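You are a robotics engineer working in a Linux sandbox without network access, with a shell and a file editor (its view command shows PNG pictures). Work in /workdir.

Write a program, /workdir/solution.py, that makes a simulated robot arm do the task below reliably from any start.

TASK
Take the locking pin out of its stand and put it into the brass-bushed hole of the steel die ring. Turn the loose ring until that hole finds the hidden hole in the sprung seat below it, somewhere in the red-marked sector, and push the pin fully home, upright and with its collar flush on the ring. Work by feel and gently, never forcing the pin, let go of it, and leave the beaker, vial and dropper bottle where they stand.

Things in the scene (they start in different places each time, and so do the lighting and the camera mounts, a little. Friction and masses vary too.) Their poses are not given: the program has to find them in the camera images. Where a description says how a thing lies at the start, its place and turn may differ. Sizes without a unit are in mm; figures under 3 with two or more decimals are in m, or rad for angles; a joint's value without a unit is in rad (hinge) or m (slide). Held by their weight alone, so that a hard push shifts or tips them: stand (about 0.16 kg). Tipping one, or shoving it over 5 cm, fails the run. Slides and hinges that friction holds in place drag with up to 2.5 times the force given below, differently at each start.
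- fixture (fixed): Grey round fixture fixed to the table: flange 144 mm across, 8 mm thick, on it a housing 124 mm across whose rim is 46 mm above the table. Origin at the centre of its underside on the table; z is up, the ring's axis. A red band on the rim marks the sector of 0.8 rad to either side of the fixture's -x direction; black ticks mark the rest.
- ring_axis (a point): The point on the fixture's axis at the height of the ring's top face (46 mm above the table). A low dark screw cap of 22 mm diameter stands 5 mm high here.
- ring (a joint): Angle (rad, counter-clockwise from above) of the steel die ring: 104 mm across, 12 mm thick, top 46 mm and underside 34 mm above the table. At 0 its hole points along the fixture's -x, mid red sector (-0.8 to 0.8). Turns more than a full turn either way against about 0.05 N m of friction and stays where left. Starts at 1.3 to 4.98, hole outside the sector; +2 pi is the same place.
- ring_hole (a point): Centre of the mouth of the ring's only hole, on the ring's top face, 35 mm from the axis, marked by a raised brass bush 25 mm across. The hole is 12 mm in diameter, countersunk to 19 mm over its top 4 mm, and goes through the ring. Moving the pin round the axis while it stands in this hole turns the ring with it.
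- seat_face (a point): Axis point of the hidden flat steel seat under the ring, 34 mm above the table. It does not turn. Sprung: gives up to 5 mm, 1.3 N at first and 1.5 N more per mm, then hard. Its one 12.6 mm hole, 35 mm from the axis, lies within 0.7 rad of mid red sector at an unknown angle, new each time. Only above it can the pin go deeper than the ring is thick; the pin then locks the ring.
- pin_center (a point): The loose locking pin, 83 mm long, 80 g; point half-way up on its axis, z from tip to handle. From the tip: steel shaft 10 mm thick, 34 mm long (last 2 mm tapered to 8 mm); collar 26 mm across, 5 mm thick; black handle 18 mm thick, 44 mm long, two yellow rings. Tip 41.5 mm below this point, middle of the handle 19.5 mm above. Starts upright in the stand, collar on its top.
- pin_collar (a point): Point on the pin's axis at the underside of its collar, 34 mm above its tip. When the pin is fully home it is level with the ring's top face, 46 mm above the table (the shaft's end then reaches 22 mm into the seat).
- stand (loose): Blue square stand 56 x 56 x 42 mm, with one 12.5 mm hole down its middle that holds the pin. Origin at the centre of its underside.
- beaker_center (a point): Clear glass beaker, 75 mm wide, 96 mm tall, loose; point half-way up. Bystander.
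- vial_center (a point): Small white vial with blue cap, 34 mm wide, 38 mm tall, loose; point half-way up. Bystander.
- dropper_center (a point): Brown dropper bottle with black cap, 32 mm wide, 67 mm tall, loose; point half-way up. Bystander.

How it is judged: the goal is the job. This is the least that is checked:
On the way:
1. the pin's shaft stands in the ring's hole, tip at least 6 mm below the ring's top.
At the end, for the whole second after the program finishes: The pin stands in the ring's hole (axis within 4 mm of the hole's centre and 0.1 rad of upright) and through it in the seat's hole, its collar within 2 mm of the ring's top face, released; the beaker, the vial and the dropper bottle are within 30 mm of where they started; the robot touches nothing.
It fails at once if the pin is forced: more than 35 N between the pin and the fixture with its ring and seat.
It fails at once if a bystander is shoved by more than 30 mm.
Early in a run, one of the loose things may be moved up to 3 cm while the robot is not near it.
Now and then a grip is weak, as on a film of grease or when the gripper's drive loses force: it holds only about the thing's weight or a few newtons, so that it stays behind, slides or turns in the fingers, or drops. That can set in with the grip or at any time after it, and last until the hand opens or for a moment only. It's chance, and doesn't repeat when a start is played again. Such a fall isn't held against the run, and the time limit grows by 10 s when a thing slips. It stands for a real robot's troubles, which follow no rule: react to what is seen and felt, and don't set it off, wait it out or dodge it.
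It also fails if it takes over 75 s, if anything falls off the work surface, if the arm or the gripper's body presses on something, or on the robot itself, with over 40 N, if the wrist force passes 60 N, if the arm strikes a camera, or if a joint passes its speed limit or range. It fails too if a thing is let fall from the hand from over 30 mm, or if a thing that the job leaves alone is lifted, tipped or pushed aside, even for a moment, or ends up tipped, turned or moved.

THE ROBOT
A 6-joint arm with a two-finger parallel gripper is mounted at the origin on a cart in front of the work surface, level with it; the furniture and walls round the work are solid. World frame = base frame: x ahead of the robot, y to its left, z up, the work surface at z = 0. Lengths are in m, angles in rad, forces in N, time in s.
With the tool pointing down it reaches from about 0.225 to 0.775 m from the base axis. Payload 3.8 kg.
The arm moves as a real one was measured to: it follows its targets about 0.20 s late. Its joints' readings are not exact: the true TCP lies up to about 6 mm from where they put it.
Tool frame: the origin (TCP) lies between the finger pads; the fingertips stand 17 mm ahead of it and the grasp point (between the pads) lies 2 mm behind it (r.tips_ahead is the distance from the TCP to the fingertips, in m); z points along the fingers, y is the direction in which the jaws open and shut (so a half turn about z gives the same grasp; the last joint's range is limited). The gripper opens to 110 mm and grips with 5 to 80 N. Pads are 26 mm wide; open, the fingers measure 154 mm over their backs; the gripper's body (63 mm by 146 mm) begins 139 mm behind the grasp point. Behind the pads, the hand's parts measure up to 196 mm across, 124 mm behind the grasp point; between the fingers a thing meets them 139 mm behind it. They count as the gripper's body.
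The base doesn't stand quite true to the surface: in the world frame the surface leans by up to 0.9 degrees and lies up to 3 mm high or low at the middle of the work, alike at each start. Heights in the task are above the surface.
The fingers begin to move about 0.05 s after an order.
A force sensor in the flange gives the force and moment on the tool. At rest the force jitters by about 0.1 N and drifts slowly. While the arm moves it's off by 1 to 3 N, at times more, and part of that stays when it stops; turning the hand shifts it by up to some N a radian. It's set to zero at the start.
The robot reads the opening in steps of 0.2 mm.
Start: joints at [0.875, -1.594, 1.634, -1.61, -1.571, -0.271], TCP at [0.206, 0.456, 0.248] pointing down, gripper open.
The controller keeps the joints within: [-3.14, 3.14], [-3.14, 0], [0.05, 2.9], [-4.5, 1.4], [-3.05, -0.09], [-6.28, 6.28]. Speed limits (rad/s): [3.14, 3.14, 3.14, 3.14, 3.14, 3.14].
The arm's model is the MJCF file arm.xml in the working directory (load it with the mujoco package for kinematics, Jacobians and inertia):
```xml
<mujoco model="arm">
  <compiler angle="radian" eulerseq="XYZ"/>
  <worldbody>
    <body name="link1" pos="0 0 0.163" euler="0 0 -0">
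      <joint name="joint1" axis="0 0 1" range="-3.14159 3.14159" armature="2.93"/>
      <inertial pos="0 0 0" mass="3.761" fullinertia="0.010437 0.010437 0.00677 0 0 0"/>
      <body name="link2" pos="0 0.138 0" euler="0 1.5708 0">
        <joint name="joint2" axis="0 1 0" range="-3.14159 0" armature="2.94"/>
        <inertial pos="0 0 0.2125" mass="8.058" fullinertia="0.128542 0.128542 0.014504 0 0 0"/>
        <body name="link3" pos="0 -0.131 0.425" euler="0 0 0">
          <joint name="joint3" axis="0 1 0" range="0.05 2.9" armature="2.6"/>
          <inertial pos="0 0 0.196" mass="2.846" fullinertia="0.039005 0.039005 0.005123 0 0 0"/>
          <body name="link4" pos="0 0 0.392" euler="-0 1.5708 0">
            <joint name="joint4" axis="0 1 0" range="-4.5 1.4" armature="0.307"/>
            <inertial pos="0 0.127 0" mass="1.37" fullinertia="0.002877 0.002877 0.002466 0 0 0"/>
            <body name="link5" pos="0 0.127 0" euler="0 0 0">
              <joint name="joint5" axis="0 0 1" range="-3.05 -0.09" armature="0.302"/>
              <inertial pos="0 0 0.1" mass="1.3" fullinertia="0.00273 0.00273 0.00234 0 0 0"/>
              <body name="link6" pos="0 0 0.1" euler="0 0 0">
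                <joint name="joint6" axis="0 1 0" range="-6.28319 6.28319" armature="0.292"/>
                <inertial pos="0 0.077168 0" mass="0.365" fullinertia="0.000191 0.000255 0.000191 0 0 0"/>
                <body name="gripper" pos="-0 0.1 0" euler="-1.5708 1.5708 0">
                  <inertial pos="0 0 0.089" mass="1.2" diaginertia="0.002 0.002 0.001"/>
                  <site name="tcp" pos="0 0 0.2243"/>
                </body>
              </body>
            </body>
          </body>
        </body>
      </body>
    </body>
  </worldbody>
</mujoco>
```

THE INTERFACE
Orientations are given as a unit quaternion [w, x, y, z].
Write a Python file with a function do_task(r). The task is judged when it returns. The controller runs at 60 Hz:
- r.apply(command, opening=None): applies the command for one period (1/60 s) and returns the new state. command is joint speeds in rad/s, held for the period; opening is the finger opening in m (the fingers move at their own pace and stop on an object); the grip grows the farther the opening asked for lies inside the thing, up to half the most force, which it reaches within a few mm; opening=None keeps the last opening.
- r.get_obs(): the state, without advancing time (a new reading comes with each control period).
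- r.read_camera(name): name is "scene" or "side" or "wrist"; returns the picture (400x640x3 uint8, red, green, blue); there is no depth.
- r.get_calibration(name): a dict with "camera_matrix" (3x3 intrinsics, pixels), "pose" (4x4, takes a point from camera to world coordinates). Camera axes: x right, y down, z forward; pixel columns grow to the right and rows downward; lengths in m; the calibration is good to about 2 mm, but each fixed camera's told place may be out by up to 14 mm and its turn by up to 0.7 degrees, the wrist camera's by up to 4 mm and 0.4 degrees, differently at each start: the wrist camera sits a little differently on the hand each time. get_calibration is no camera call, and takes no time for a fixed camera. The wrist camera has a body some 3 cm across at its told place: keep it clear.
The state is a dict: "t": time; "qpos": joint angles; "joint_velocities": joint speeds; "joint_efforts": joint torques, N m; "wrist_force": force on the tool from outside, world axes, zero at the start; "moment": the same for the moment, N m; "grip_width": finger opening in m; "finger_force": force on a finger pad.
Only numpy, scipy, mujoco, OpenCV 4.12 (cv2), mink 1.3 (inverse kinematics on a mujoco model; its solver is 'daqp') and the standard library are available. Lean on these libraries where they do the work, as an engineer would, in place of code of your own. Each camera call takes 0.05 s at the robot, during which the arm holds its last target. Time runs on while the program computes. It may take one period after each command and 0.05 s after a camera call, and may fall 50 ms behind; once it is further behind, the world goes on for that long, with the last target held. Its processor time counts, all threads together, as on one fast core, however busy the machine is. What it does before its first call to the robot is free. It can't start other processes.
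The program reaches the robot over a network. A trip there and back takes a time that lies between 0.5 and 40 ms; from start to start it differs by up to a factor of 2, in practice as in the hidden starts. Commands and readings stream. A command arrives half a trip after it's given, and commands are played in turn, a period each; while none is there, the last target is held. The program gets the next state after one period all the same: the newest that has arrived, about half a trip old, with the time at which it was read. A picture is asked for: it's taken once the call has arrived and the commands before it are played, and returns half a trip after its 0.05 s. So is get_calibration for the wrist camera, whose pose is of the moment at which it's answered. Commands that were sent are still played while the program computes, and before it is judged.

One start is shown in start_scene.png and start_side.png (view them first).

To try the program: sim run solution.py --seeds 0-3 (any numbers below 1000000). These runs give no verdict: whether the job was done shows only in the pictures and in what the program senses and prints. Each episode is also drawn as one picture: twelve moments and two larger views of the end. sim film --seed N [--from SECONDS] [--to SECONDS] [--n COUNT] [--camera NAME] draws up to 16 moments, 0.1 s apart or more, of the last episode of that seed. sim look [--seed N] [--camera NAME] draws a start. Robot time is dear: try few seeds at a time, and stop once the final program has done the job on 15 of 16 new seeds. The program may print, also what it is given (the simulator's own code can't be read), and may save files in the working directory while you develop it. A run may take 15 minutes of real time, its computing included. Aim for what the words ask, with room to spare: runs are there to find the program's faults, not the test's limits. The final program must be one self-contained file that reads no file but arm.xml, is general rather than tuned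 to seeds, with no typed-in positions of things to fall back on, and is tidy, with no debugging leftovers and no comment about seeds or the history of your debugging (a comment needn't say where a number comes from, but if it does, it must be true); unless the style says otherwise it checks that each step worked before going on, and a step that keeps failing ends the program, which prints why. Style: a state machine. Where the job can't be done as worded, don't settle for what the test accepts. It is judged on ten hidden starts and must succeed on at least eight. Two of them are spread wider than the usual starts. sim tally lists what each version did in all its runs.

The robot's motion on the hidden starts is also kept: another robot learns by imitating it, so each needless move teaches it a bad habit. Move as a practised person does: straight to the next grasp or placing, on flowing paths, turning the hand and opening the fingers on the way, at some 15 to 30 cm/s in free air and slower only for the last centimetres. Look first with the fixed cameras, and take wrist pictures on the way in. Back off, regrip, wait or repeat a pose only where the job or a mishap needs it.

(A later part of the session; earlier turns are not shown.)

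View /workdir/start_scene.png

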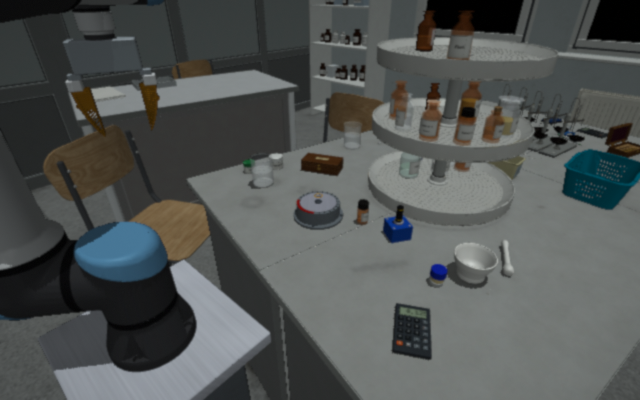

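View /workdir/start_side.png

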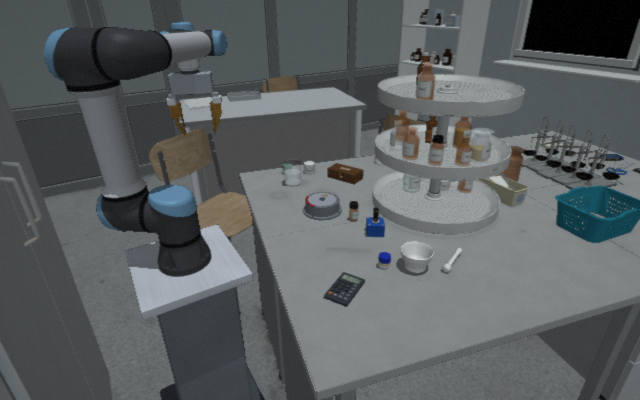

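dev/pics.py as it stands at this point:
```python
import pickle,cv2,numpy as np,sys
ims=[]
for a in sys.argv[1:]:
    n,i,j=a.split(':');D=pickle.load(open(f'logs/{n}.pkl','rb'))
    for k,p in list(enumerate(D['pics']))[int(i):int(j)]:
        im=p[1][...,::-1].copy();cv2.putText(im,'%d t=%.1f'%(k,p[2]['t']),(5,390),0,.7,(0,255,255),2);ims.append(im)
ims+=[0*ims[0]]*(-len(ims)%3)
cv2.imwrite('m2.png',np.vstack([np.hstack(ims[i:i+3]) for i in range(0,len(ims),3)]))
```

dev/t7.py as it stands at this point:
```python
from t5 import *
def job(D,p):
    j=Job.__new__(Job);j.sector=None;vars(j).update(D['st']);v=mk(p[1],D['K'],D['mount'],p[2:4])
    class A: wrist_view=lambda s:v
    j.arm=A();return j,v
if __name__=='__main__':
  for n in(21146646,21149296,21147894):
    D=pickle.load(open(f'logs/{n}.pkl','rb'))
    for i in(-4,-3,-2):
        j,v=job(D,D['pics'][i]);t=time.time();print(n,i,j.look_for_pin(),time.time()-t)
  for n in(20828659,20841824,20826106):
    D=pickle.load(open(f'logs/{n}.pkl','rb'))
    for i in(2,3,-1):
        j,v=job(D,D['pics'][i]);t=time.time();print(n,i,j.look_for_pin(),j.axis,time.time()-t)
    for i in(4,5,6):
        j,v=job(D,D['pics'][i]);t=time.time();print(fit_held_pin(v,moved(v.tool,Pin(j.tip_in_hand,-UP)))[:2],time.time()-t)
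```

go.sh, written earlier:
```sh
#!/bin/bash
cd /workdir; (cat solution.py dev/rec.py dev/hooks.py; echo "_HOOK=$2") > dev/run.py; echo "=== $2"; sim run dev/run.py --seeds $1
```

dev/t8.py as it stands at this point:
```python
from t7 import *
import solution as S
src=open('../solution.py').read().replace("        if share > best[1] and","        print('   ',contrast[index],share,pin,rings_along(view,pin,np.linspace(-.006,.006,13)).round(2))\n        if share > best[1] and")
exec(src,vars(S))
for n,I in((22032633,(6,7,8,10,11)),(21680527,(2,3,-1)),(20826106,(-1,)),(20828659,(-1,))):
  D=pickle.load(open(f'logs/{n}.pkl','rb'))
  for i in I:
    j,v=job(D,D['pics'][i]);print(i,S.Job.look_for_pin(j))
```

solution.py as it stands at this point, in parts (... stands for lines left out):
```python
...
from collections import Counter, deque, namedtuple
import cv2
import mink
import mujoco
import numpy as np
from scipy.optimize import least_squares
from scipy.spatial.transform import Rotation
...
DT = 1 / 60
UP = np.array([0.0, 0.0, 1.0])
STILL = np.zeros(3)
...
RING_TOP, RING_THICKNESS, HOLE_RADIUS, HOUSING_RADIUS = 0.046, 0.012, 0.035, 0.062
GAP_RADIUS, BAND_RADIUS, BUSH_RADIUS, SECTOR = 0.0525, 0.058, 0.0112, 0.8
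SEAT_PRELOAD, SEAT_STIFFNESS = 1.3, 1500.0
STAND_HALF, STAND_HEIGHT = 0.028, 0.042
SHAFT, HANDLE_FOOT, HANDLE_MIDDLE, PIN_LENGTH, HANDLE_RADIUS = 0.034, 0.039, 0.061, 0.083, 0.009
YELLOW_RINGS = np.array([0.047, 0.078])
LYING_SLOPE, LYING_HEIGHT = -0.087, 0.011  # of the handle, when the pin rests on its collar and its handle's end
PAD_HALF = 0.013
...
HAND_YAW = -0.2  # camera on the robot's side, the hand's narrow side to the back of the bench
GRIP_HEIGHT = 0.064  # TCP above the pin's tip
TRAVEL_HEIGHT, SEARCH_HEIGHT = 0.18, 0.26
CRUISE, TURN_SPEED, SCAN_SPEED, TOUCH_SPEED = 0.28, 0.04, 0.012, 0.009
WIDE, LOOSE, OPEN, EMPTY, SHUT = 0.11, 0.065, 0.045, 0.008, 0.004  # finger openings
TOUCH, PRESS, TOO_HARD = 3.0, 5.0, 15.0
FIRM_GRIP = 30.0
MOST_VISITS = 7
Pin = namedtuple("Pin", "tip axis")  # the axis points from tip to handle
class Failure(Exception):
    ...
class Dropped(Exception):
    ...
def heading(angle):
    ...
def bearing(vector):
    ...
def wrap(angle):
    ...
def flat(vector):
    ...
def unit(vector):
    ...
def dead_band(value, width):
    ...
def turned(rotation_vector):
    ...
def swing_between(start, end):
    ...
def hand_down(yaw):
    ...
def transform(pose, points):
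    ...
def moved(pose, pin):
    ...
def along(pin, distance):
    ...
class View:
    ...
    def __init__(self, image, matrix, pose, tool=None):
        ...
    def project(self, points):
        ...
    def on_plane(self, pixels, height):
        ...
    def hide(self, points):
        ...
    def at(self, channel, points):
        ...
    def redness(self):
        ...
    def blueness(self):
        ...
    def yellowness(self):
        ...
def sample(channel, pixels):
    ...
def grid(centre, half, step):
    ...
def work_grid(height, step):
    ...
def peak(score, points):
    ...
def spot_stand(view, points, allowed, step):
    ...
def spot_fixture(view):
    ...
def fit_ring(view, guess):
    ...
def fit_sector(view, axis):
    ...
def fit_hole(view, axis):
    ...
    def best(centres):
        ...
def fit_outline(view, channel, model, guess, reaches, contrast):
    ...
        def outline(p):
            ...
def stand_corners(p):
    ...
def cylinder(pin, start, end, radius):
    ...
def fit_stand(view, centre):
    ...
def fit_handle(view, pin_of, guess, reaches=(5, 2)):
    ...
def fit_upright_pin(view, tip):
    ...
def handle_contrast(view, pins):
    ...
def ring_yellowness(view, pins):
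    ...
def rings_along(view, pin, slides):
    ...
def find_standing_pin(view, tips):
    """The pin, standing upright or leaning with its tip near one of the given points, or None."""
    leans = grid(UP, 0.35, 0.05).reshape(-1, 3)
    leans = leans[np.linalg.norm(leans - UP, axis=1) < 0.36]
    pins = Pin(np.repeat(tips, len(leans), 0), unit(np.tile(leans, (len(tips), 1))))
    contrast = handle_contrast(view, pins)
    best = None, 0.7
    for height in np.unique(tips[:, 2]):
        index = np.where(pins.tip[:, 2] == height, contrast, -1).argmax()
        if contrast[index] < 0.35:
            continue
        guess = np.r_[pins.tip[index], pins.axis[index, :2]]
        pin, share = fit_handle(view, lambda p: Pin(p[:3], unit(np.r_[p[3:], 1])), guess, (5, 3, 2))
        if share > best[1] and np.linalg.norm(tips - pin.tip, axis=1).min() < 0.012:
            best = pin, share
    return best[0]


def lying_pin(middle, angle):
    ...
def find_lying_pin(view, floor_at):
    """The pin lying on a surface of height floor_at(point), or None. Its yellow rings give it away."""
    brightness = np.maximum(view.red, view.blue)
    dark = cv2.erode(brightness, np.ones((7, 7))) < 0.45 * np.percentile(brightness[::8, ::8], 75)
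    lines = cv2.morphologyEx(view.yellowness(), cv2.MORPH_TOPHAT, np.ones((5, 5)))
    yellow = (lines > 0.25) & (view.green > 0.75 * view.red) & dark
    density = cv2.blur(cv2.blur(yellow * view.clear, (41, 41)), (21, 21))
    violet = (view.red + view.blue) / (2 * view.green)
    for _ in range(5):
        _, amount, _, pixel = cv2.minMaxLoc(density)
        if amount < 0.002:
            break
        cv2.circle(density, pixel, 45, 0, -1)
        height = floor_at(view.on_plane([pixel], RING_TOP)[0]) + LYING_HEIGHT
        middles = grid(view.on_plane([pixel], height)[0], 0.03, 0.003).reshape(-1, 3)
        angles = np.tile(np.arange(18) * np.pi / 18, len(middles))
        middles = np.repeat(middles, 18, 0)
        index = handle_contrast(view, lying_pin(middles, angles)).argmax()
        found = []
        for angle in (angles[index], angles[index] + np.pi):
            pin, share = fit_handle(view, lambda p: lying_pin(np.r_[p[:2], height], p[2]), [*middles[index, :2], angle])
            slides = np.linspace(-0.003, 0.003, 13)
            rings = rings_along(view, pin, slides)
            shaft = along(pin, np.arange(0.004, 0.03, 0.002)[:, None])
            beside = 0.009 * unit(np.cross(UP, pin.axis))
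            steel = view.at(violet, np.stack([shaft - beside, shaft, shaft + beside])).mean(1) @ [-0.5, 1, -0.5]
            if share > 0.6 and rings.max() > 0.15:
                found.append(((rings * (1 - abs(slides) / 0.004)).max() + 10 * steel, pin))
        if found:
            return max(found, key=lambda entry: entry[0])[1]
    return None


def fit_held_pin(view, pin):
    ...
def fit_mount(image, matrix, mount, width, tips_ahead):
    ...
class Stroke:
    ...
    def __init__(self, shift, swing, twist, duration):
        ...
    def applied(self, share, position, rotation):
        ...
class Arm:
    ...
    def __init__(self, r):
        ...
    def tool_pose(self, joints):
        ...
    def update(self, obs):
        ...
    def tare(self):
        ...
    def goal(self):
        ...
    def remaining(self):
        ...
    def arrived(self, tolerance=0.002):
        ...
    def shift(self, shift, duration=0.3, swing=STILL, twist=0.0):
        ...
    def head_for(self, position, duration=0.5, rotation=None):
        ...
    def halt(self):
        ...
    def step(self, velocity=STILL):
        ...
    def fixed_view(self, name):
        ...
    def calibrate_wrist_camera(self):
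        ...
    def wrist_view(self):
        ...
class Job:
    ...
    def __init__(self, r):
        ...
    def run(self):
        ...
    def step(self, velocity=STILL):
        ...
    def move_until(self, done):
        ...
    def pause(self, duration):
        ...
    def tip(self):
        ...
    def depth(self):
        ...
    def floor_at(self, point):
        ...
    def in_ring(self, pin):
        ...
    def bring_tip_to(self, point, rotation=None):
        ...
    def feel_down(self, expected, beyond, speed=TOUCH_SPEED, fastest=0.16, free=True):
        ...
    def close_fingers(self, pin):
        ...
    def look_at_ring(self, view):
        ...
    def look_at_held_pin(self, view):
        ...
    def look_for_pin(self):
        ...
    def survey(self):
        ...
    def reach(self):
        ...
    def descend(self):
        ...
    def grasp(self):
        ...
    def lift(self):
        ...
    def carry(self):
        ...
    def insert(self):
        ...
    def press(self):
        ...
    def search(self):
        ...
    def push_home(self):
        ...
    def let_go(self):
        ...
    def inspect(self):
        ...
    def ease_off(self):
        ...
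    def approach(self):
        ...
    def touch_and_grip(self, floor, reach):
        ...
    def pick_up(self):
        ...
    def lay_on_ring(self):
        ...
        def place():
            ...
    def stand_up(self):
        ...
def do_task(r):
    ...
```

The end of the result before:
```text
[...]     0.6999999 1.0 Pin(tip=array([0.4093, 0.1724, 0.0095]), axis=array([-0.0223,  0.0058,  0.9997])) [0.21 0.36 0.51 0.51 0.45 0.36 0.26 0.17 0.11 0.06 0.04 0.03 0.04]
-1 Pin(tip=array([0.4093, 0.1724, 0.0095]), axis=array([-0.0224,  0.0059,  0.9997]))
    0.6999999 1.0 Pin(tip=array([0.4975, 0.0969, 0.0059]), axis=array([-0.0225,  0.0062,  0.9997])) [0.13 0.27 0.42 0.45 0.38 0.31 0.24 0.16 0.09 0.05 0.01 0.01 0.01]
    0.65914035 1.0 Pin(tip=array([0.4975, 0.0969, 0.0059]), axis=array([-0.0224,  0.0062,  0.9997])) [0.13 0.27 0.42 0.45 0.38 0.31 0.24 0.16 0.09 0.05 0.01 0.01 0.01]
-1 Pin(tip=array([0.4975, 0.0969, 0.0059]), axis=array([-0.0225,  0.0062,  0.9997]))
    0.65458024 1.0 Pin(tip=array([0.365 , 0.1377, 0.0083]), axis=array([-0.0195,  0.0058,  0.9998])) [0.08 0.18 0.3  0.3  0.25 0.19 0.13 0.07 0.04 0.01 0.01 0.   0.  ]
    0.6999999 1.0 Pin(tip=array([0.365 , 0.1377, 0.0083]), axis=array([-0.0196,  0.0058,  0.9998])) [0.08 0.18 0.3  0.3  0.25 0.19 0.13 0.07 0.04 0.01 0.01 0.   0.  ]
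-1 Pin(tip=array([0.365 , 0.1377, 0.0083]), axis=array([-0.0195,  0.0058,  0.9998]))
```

```bash
cd /workdir; python - <<'E'
s=open('solution.py').read()
def rep(a,b):
    global s
    assert s.count(a)==1,a
    s=s.replace(a,b)
rep('''        if share > best[1] and np.linalg.norm(tips - pin.tip, axis=1).min() < 0.012:
''','''        ringed = np.ptp(rings_along(view, pin, np.linspace(-0.012, 0.012, 25))) > 0.15
        if ringed and share > best[1] and np.linalg.norm(tips - pin.tip, axis=1).min() < 0.011:
''')
rep("best = None, 0.7","best = None, 0.6")
open('solution.py','w').write(s)
E
dev/go.sh 8 "drop('carry',.75)"; dev/go.sh 9 "weak('search',.6,.0168)"; cat >> dev/hooks.py <<'E'
def grease(state,after,o):
    w=weak(state,after,o);old=Arm.update
    def up(self,obs):
        obs=dict(obs)
        if self.opening is not None and self.opening<.01 and obs['finger_force']>.05 and state in _since: obs['finger_force']=40.
        old(self,obs)
    Arm.update=up
    return w
E
dev/go.sh 10 "grease('search',.5,.0170)"
```

```text
=== drop('carry',.75)
seed 8: ran (25.63 s, 0.32 s of it while the program computed)
  peaks (forces smoothed over 0.04 s; joint_speed as a share of its limit): {'wrist_N': 4.08, 'joint_speed': 0.57}
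  printed:
      0.0 s  survey
      0.0 s  reach
      3.2 s  descend
      4.6 s  grasp
      4.9 s  lift
      5.3 s  carry
             the pin slipped out of the fingers
      6.4 s  let_go
      7.3 s  inspect
      7.3 s  approach
      9.1 s  approach
     11.7 s  approach
     14.2 s  approach
     16.7 s  approach
     19.2 s  approach
     21.7 s  approach
    stopped: 'approach' was tried 7 times and the pin is still not home
    dev/logs/22300671.pkl
seed 8 drawn, picture: /workdir/pics/film_13_8.png
1 run
=== weak('search',.6,.0168)
seed 9: ran (24.09 s, 0.15 s of it while the program computed)
  peaks (forces smoothed over 0.04 s; joint_speed as a share of its limit): {'wrist_N': 8.01, 'joint_speed': 0.49}
  printed:
      0.0 s  survey
      0.0 s  reach
      2.9 s  descend
      4.3 s  grasp
      4.5 s  lift
      5.0 s  carry
      6.7 s  insert
      8.8 s  press
      9.8 s  search
     10.4 s  ease_off
     11.3 s  let_go
     12.2 s  inspect
     12.2 s  approach
     12.2 s  descend
     13.6 s  grasp
     13.9 s  press
     14.4 s  search
     20.1 s  push_home
     21.7 s  let_go
     22.6 s  inspect
     22.7 s  done: the pin is home
    dev/logs/22393735.pkl
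seed 9 drawn, picture: /workdir/pics/film_14_9.png
1 run
=== grease('search',.5,.0170)
seed 10: ran (23.42 s, 0.78 s of it while the program computed)
  peaks (forces smoothed over 0.04 s; joint_speed as a share of its limit): {'wrist_N': 8.88, 'joint_speed': 0.52}
  printed:
      0.0 s  survey
      0.0 s  reach
      2.6 s  descend
      4.0 s  grasp
      4.3 s  lift
      4.7 s  carry
      6.3 s  insert
      8.4 s  press
      9.3 s  search
             the pin has slid 30 mm and turned 0.30 rad in the fingers
     10.9 s  ease_off
             the pin has slid 22 mm and turned -0.00 rad in the fingers
     11.9 s  let_go
     12.9 s  inspect
     12.9 s  approach
     12.9 s  descend
     14.3 s  grasp
     14.6 s  press
     15.1 s  search
             the pin has slid 11 mm and turned 0.27 rad in the fingers
     15.2 s  ease_off
             the pin has slid 9 mm and turned 0.00 rad in the fingers
     16.0 s  let_go
     16.9 s  inspect
    stopped: the pin is nowhere to be seen
    dev/logs/22481839.pkl
seed 10 drawn, picture: /workdir/pics/film_15_10.png
1 run
```

```bash
cd /workdir/dev; python pl.py 22481839:8:18; python pics.py 22300671:4:7 22481839:6:18; sed -i 's/^for n,I in.*/for n,I in((22300671,(4,5,6)),):/' t8.py; python t8.py
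```

View /workdir/dev/m2.png

View /workdir/dev/m.png

```text
4 Pin(tip=array([ 0.4126, -0.1019,  0.0096]), axis=array([ 0.1646,  0.9825, -0.0867]))
5 Pin(tip=array([0.4332, 0.0207, 0.0096]), axis=array([-0.1664, -0.9822, -0.0867]))
6 Pin(tip=array([ 0.4127, -0.1026,  0.0096]), axis=array([ 0.1653,  0.9824, -0.0867]))
```

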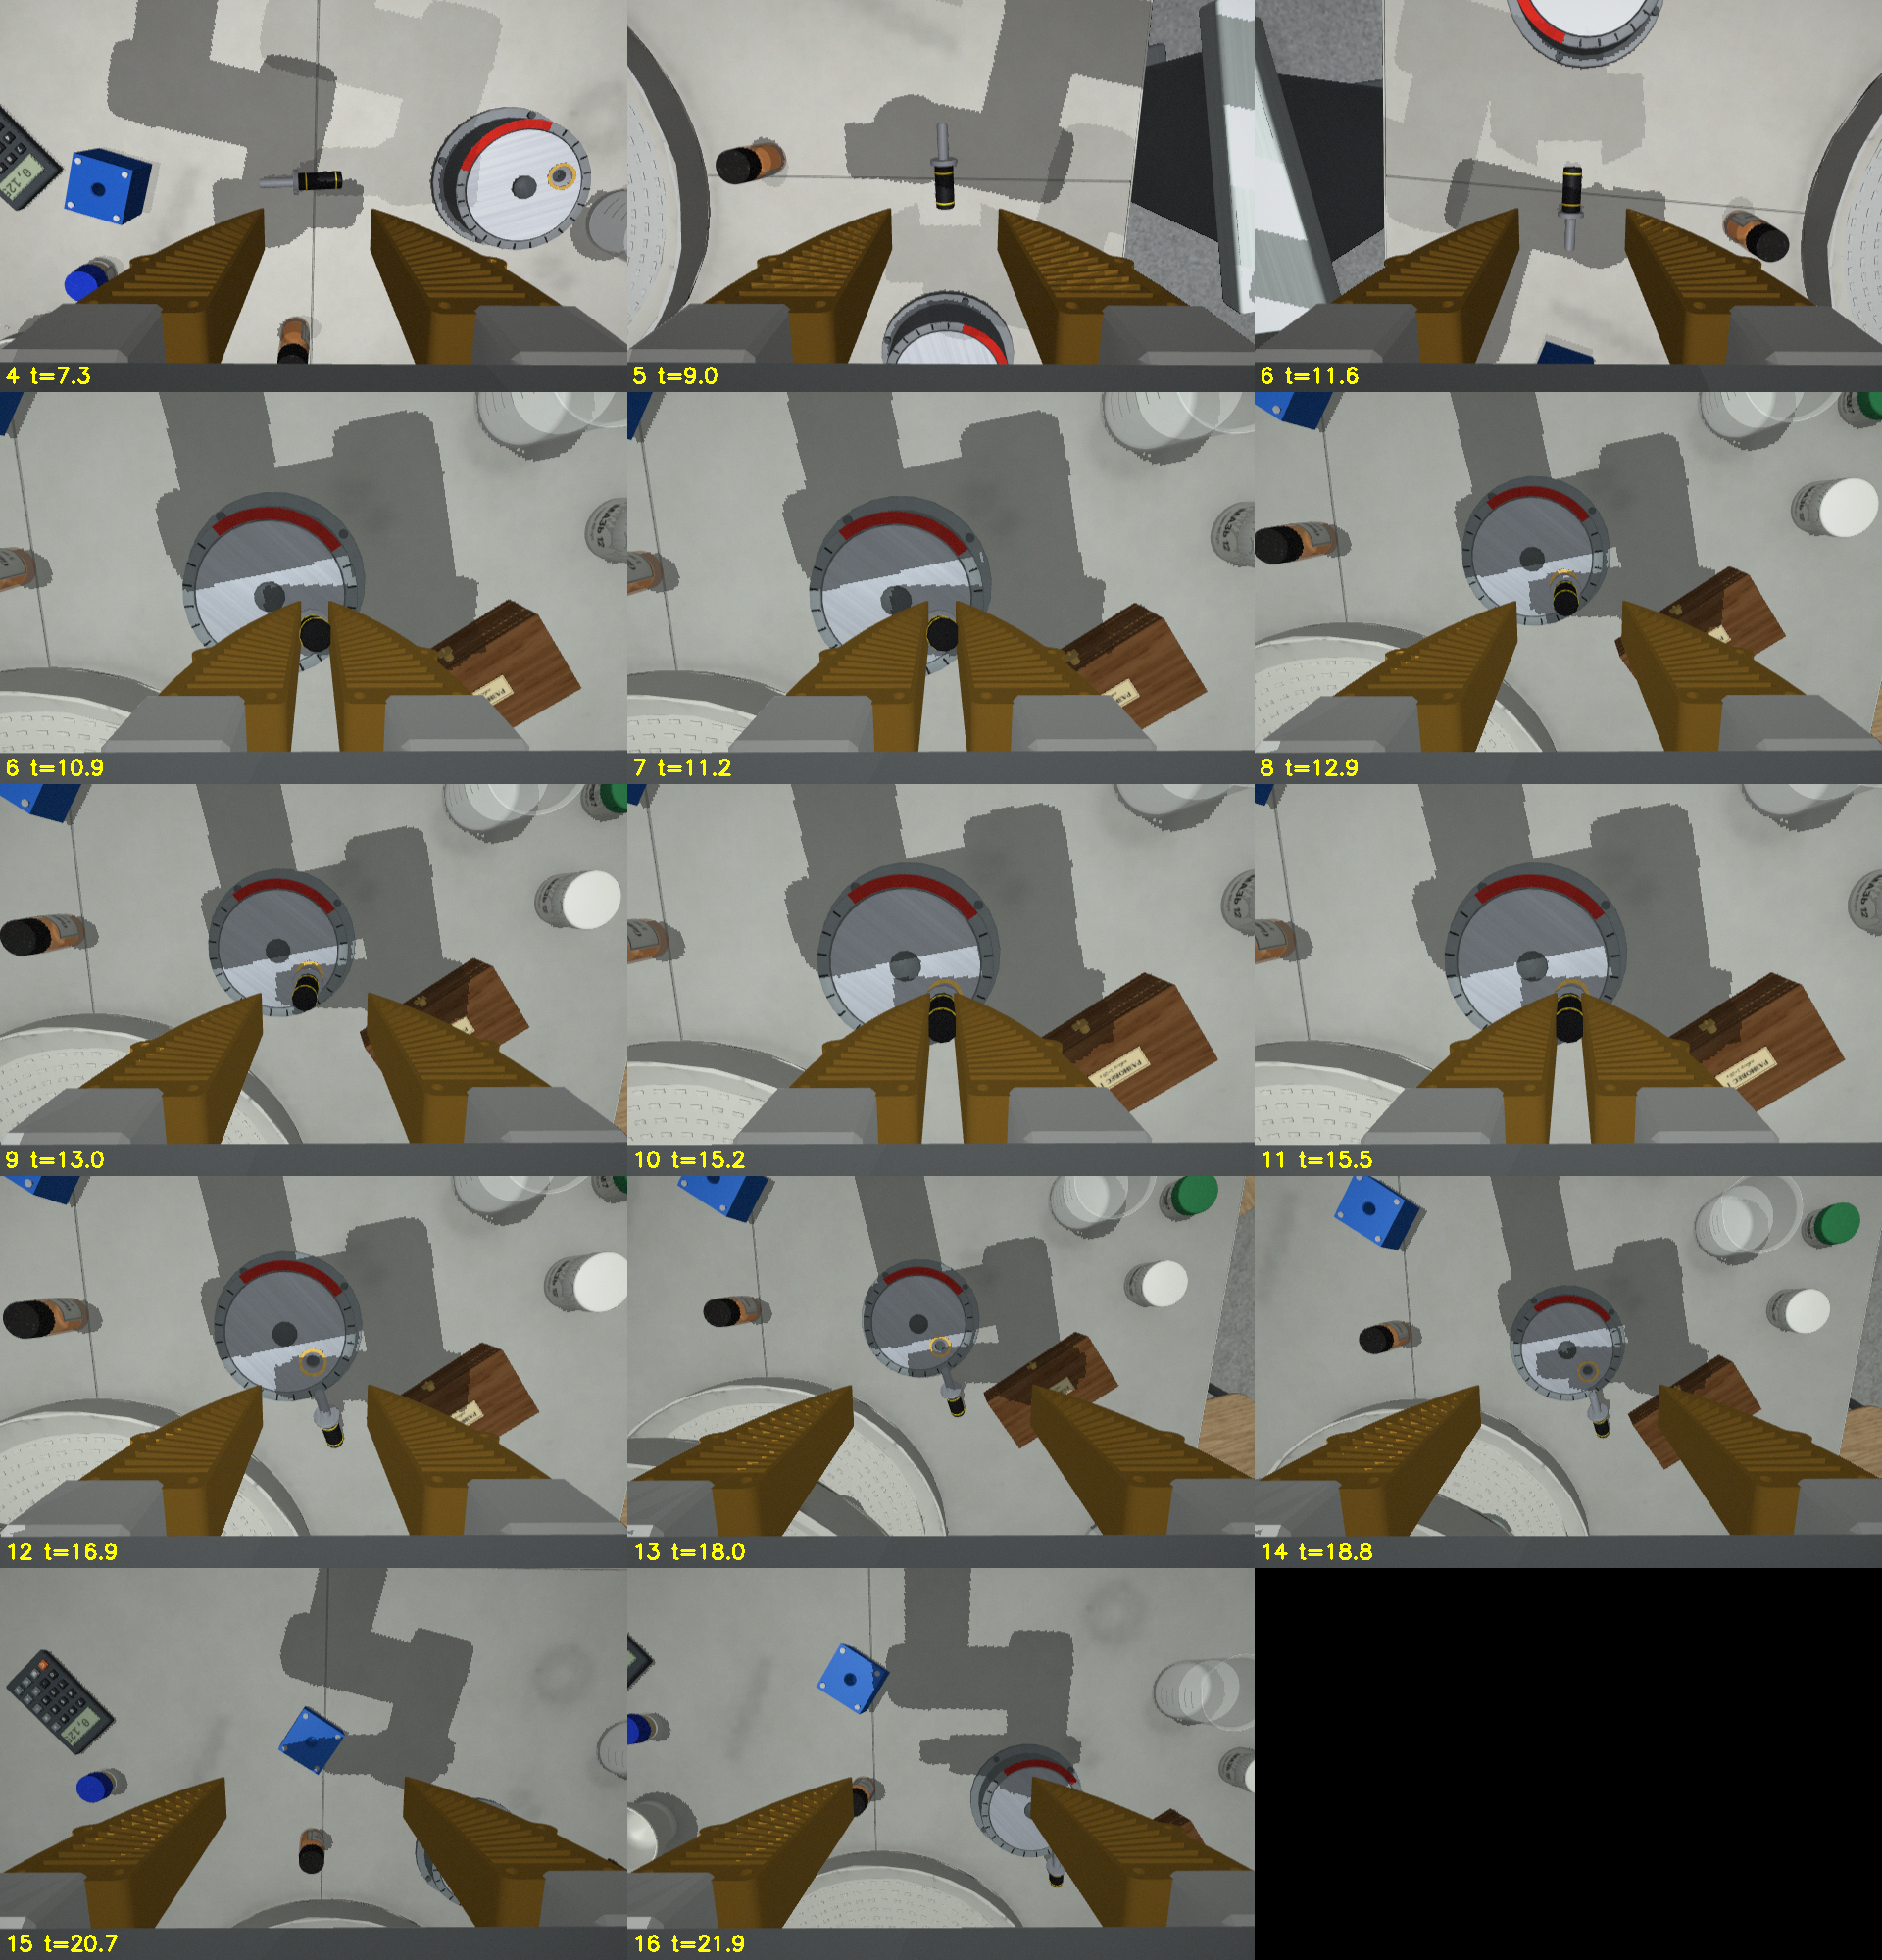

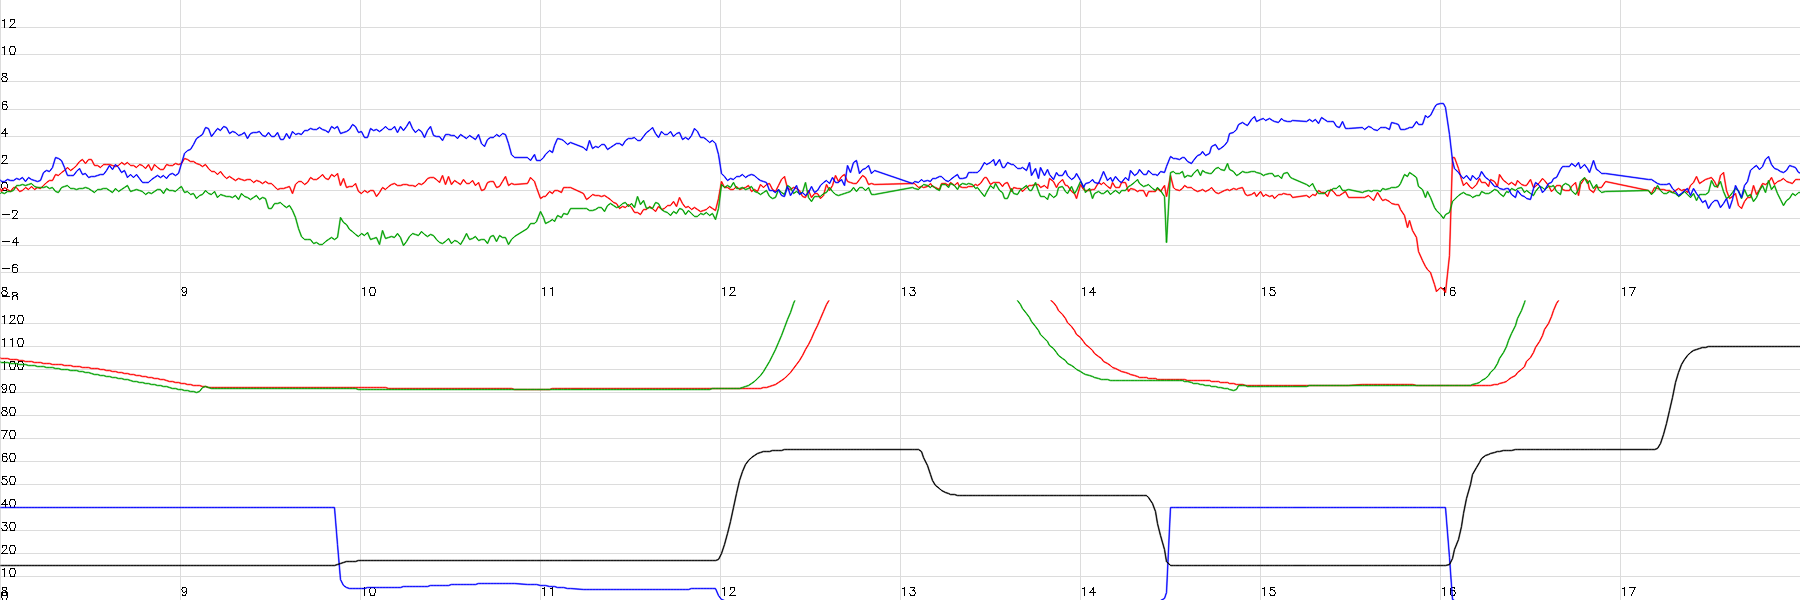

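```bash
cd /workdir/dev; cat > t8.py <<'E'
from t7 import *
import solution as S
src=open('../solution.py').read().replace("            if share > 0.6 and","            print('   ',pixel,round(amount,4),share,rings.round(2),round(steel,3),pin)\n            if share > 0.6 and")
exec(src,vars(S))
for n,I in((22300671,(4,5,6,7)),(22481839,(12,13))):
  D=pickle.load(open(f'logs/{n}.pkl','rb'))
  for i in I:
    j,v=job(D,D['pics'][i]);print(i,S.Job.look_for_pin(j))
E
python t8.py
```

```text
    (323, 184) 0.0406 0.99 [0.   0.01 0.25 0.51 0.65 0.42 0.06 0.   0.   0.   0.   0.   0.  ] 0.023 Pin(tip=array([ 0.4126, -0.1019,  0.0096]), axis=array([ 0.1646,  0.9825, -0.0867]))
    (323, 184) 0.0406 0.96 [0.5  0.61 0.43 0.16 0.   0.   0.   0.   0.   0.   0.   0.   0.  ] -0.0 Pin(tip=array([0.4309, 0.0189, 0.0096]), axis=array([-0.1342, -0.9872, -0.0867]))
4 Pin(tip=array([ 0.4126, -0.1019,  0.0096]), axis=array([ 0.1646,  0.9825, -0.0867]))
    (323, 188) 0.0538 0.76 [0.01 0.   0.   0.   0.   0.01 0.01 0.01 0.   0.   0.   0.01 0.02] 0.026 Pin(tip=array([ 0.4131, -0.0979,  0.0096]), axis=array([ 0.1663,  0.9823, -0.0867]))
    (323, 188) 0.0538 0.79 [0.   0.   0.01 0.25 0.54 0.61 0.28 0.   0.   0.   0.   0.   0.  ] 0.001 Pin(tip=array([0.4332, 0.0207, 0.0096]), axis=array([-0.1664, -0.9822, -0.0867]))
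5 Pin(tip=array([0.4332, 0.0207, 0.0096]), axis=array([-0.1664, -0.9822, -0.0867]))
    (323, 189) 0.0555 1.0 [0.02 0.07 0.27 0.54 0.66 0.56 0.41 0.2  0.01 0.   0.   0.   0.  ] 0.02 Pin(tip=array([ 0.4127, -0.1026,  0.0096]), axis=array([ 0.1653,  0.9824, -0.0867]))
    (323, 189) 0.0555 0.98 [0.44 0.26 0.13 0.01 0.   0.   0.   0.   0.   0.   0.   0.   0.  ] -0.002 Pin(tip=array([0.4327, 0.0169, 0.0096]), axis=array([-0.1636, -0.9827, -0.0867]))
6 Pin(tip=array([ 0.4127, -0.1026,  0.0096]), axis=array([ 0.1653,  0.9824, -0.0867]))
    (323, 189) 0.0541 0.77 [0.17 0.01 0.   0.   0.   0.   0.   0.   0.   0.   0.   0.   0.  ] 0.028 Pin(tip=array([ 0.4129, -0.0981,  0.0096]), axis=array([ 0.1694,  0.9817, -0.0867]))
    (323, 189) 0.0541 0.8 [0.   0.   0.14 0.34 0.52 0.43 0.12 0.04 0.   0.   0.   0.   0.  ] 0.0 Pin(tip=array([0.4335, 0.0205, 0.0096]), axis=array([-0.1719, -0.9813, -0.0867]))
7 Pin(tip=array([0.4335, 0.0205, 0.0096]), axis=array([-0.1719, -0.9813, -0.0867]))
    (339, 265) 0.0643 0.37 [0. 0. 0. 0. 0. 0. 0. 0. 0. 0. 0. 0. 0.] 0.003 Pin(tip=array([0.783 , 0.119 , 0.0133]), axis=array([-0.9762,  0.199 , -0.0867]))
    (339, 265) 0.0643 0.37 [0. 0. 0. 0. 0. 0. 0. 0. 0. 0. 0. 0. 0.] 0.005 Pin(tip=array([0.6637, 0.14  , 0.0133]), axis=array([ 0.9843, -0.1538, -0.0867]))
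    (37, 149) 0.0033 0.35 [0.01 0.   0.01 0.02 0.01 0.01 0.01 0.01 0.02 0.02 0.   0.   0.  ] -0.021 Pin(tip=array([ 0.5708, -0.1871,  0.0128]), axis=array([ 0.0283,  0.9958, -0.0867]))
    (37, 149) 0.0033 0.36 [0.01 0.01 0.01 0.02 0.02 0.01 0.   0.01 0.01 0.01 0.01 0.02 0.02] 0.042 Pin(tip=array([ 0.5759, -0.066 ,  0.0128]), axis=array([-0.052 , -0.9949, -0.0867]))
    (318, 174) 0.003 0.38 [0. 0. 0. 0. 0. 0. 0. 0. 0. 0. 0. 0. 0.] 0.046 Pin(tip=array([0.6593, 0.0538, 0.0593]), axis=array([-0.093 ,  0.9919, -0.0867]))
    (318, 174) 0.003 0.36 [0. 0. 0. 0. 0. 0. 0. 0. 0. 0. 0. 0. 0.] -0.003 Pin(tip=array([0.6452, 0.174 , 0.0593]), axis=array([ 0.1386, -0.9866, -0.0867]))
12 None
    (336, 234) 0.0488 0.49 [0. 0. 0. 0. 0. 0. 0. 0. 0. 0. 0. 0. 0.] 0.003 Pin(tip=array([0.6624, 0.1284, 0.0146]), axis=array([ 0.9961, -0.0172, -0.0867]))
    (336, 234) 0.0488 0.49 [0. 0. 0. 0. 0. 0. 0. 0. 0. 0. 0. 0. 0.] 0.003 Pin(tip=array([0.784 , 0.1267, 0.0146]), axis=array([-0.9962,  0.0101, -0.0867]))
    (102, 135) 0.0057 0.31 [0.05 0.05 0.04 0.03 0.03 0.03 0.03 0.03 0.02 0.01 0.   0.01 0.02] -0.001 Pin(tip=array([ 0.5645, -0.1831,  0.0128]), axis=array([-0.0839,  0.9927, -0.0867]))
    (102, 135) 0.0057 0.31 [0.03 0.03 0.02 0.02 0.03 0.04 0.06 0.06 0.04 0.04 0.02 0.01 0.01] -0.0 Pin(tip=array([ 0.5458, -0.0633,  0.0128]), axis=array([ 0.2502, -0.9643, -0.0867]))
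13 None
```

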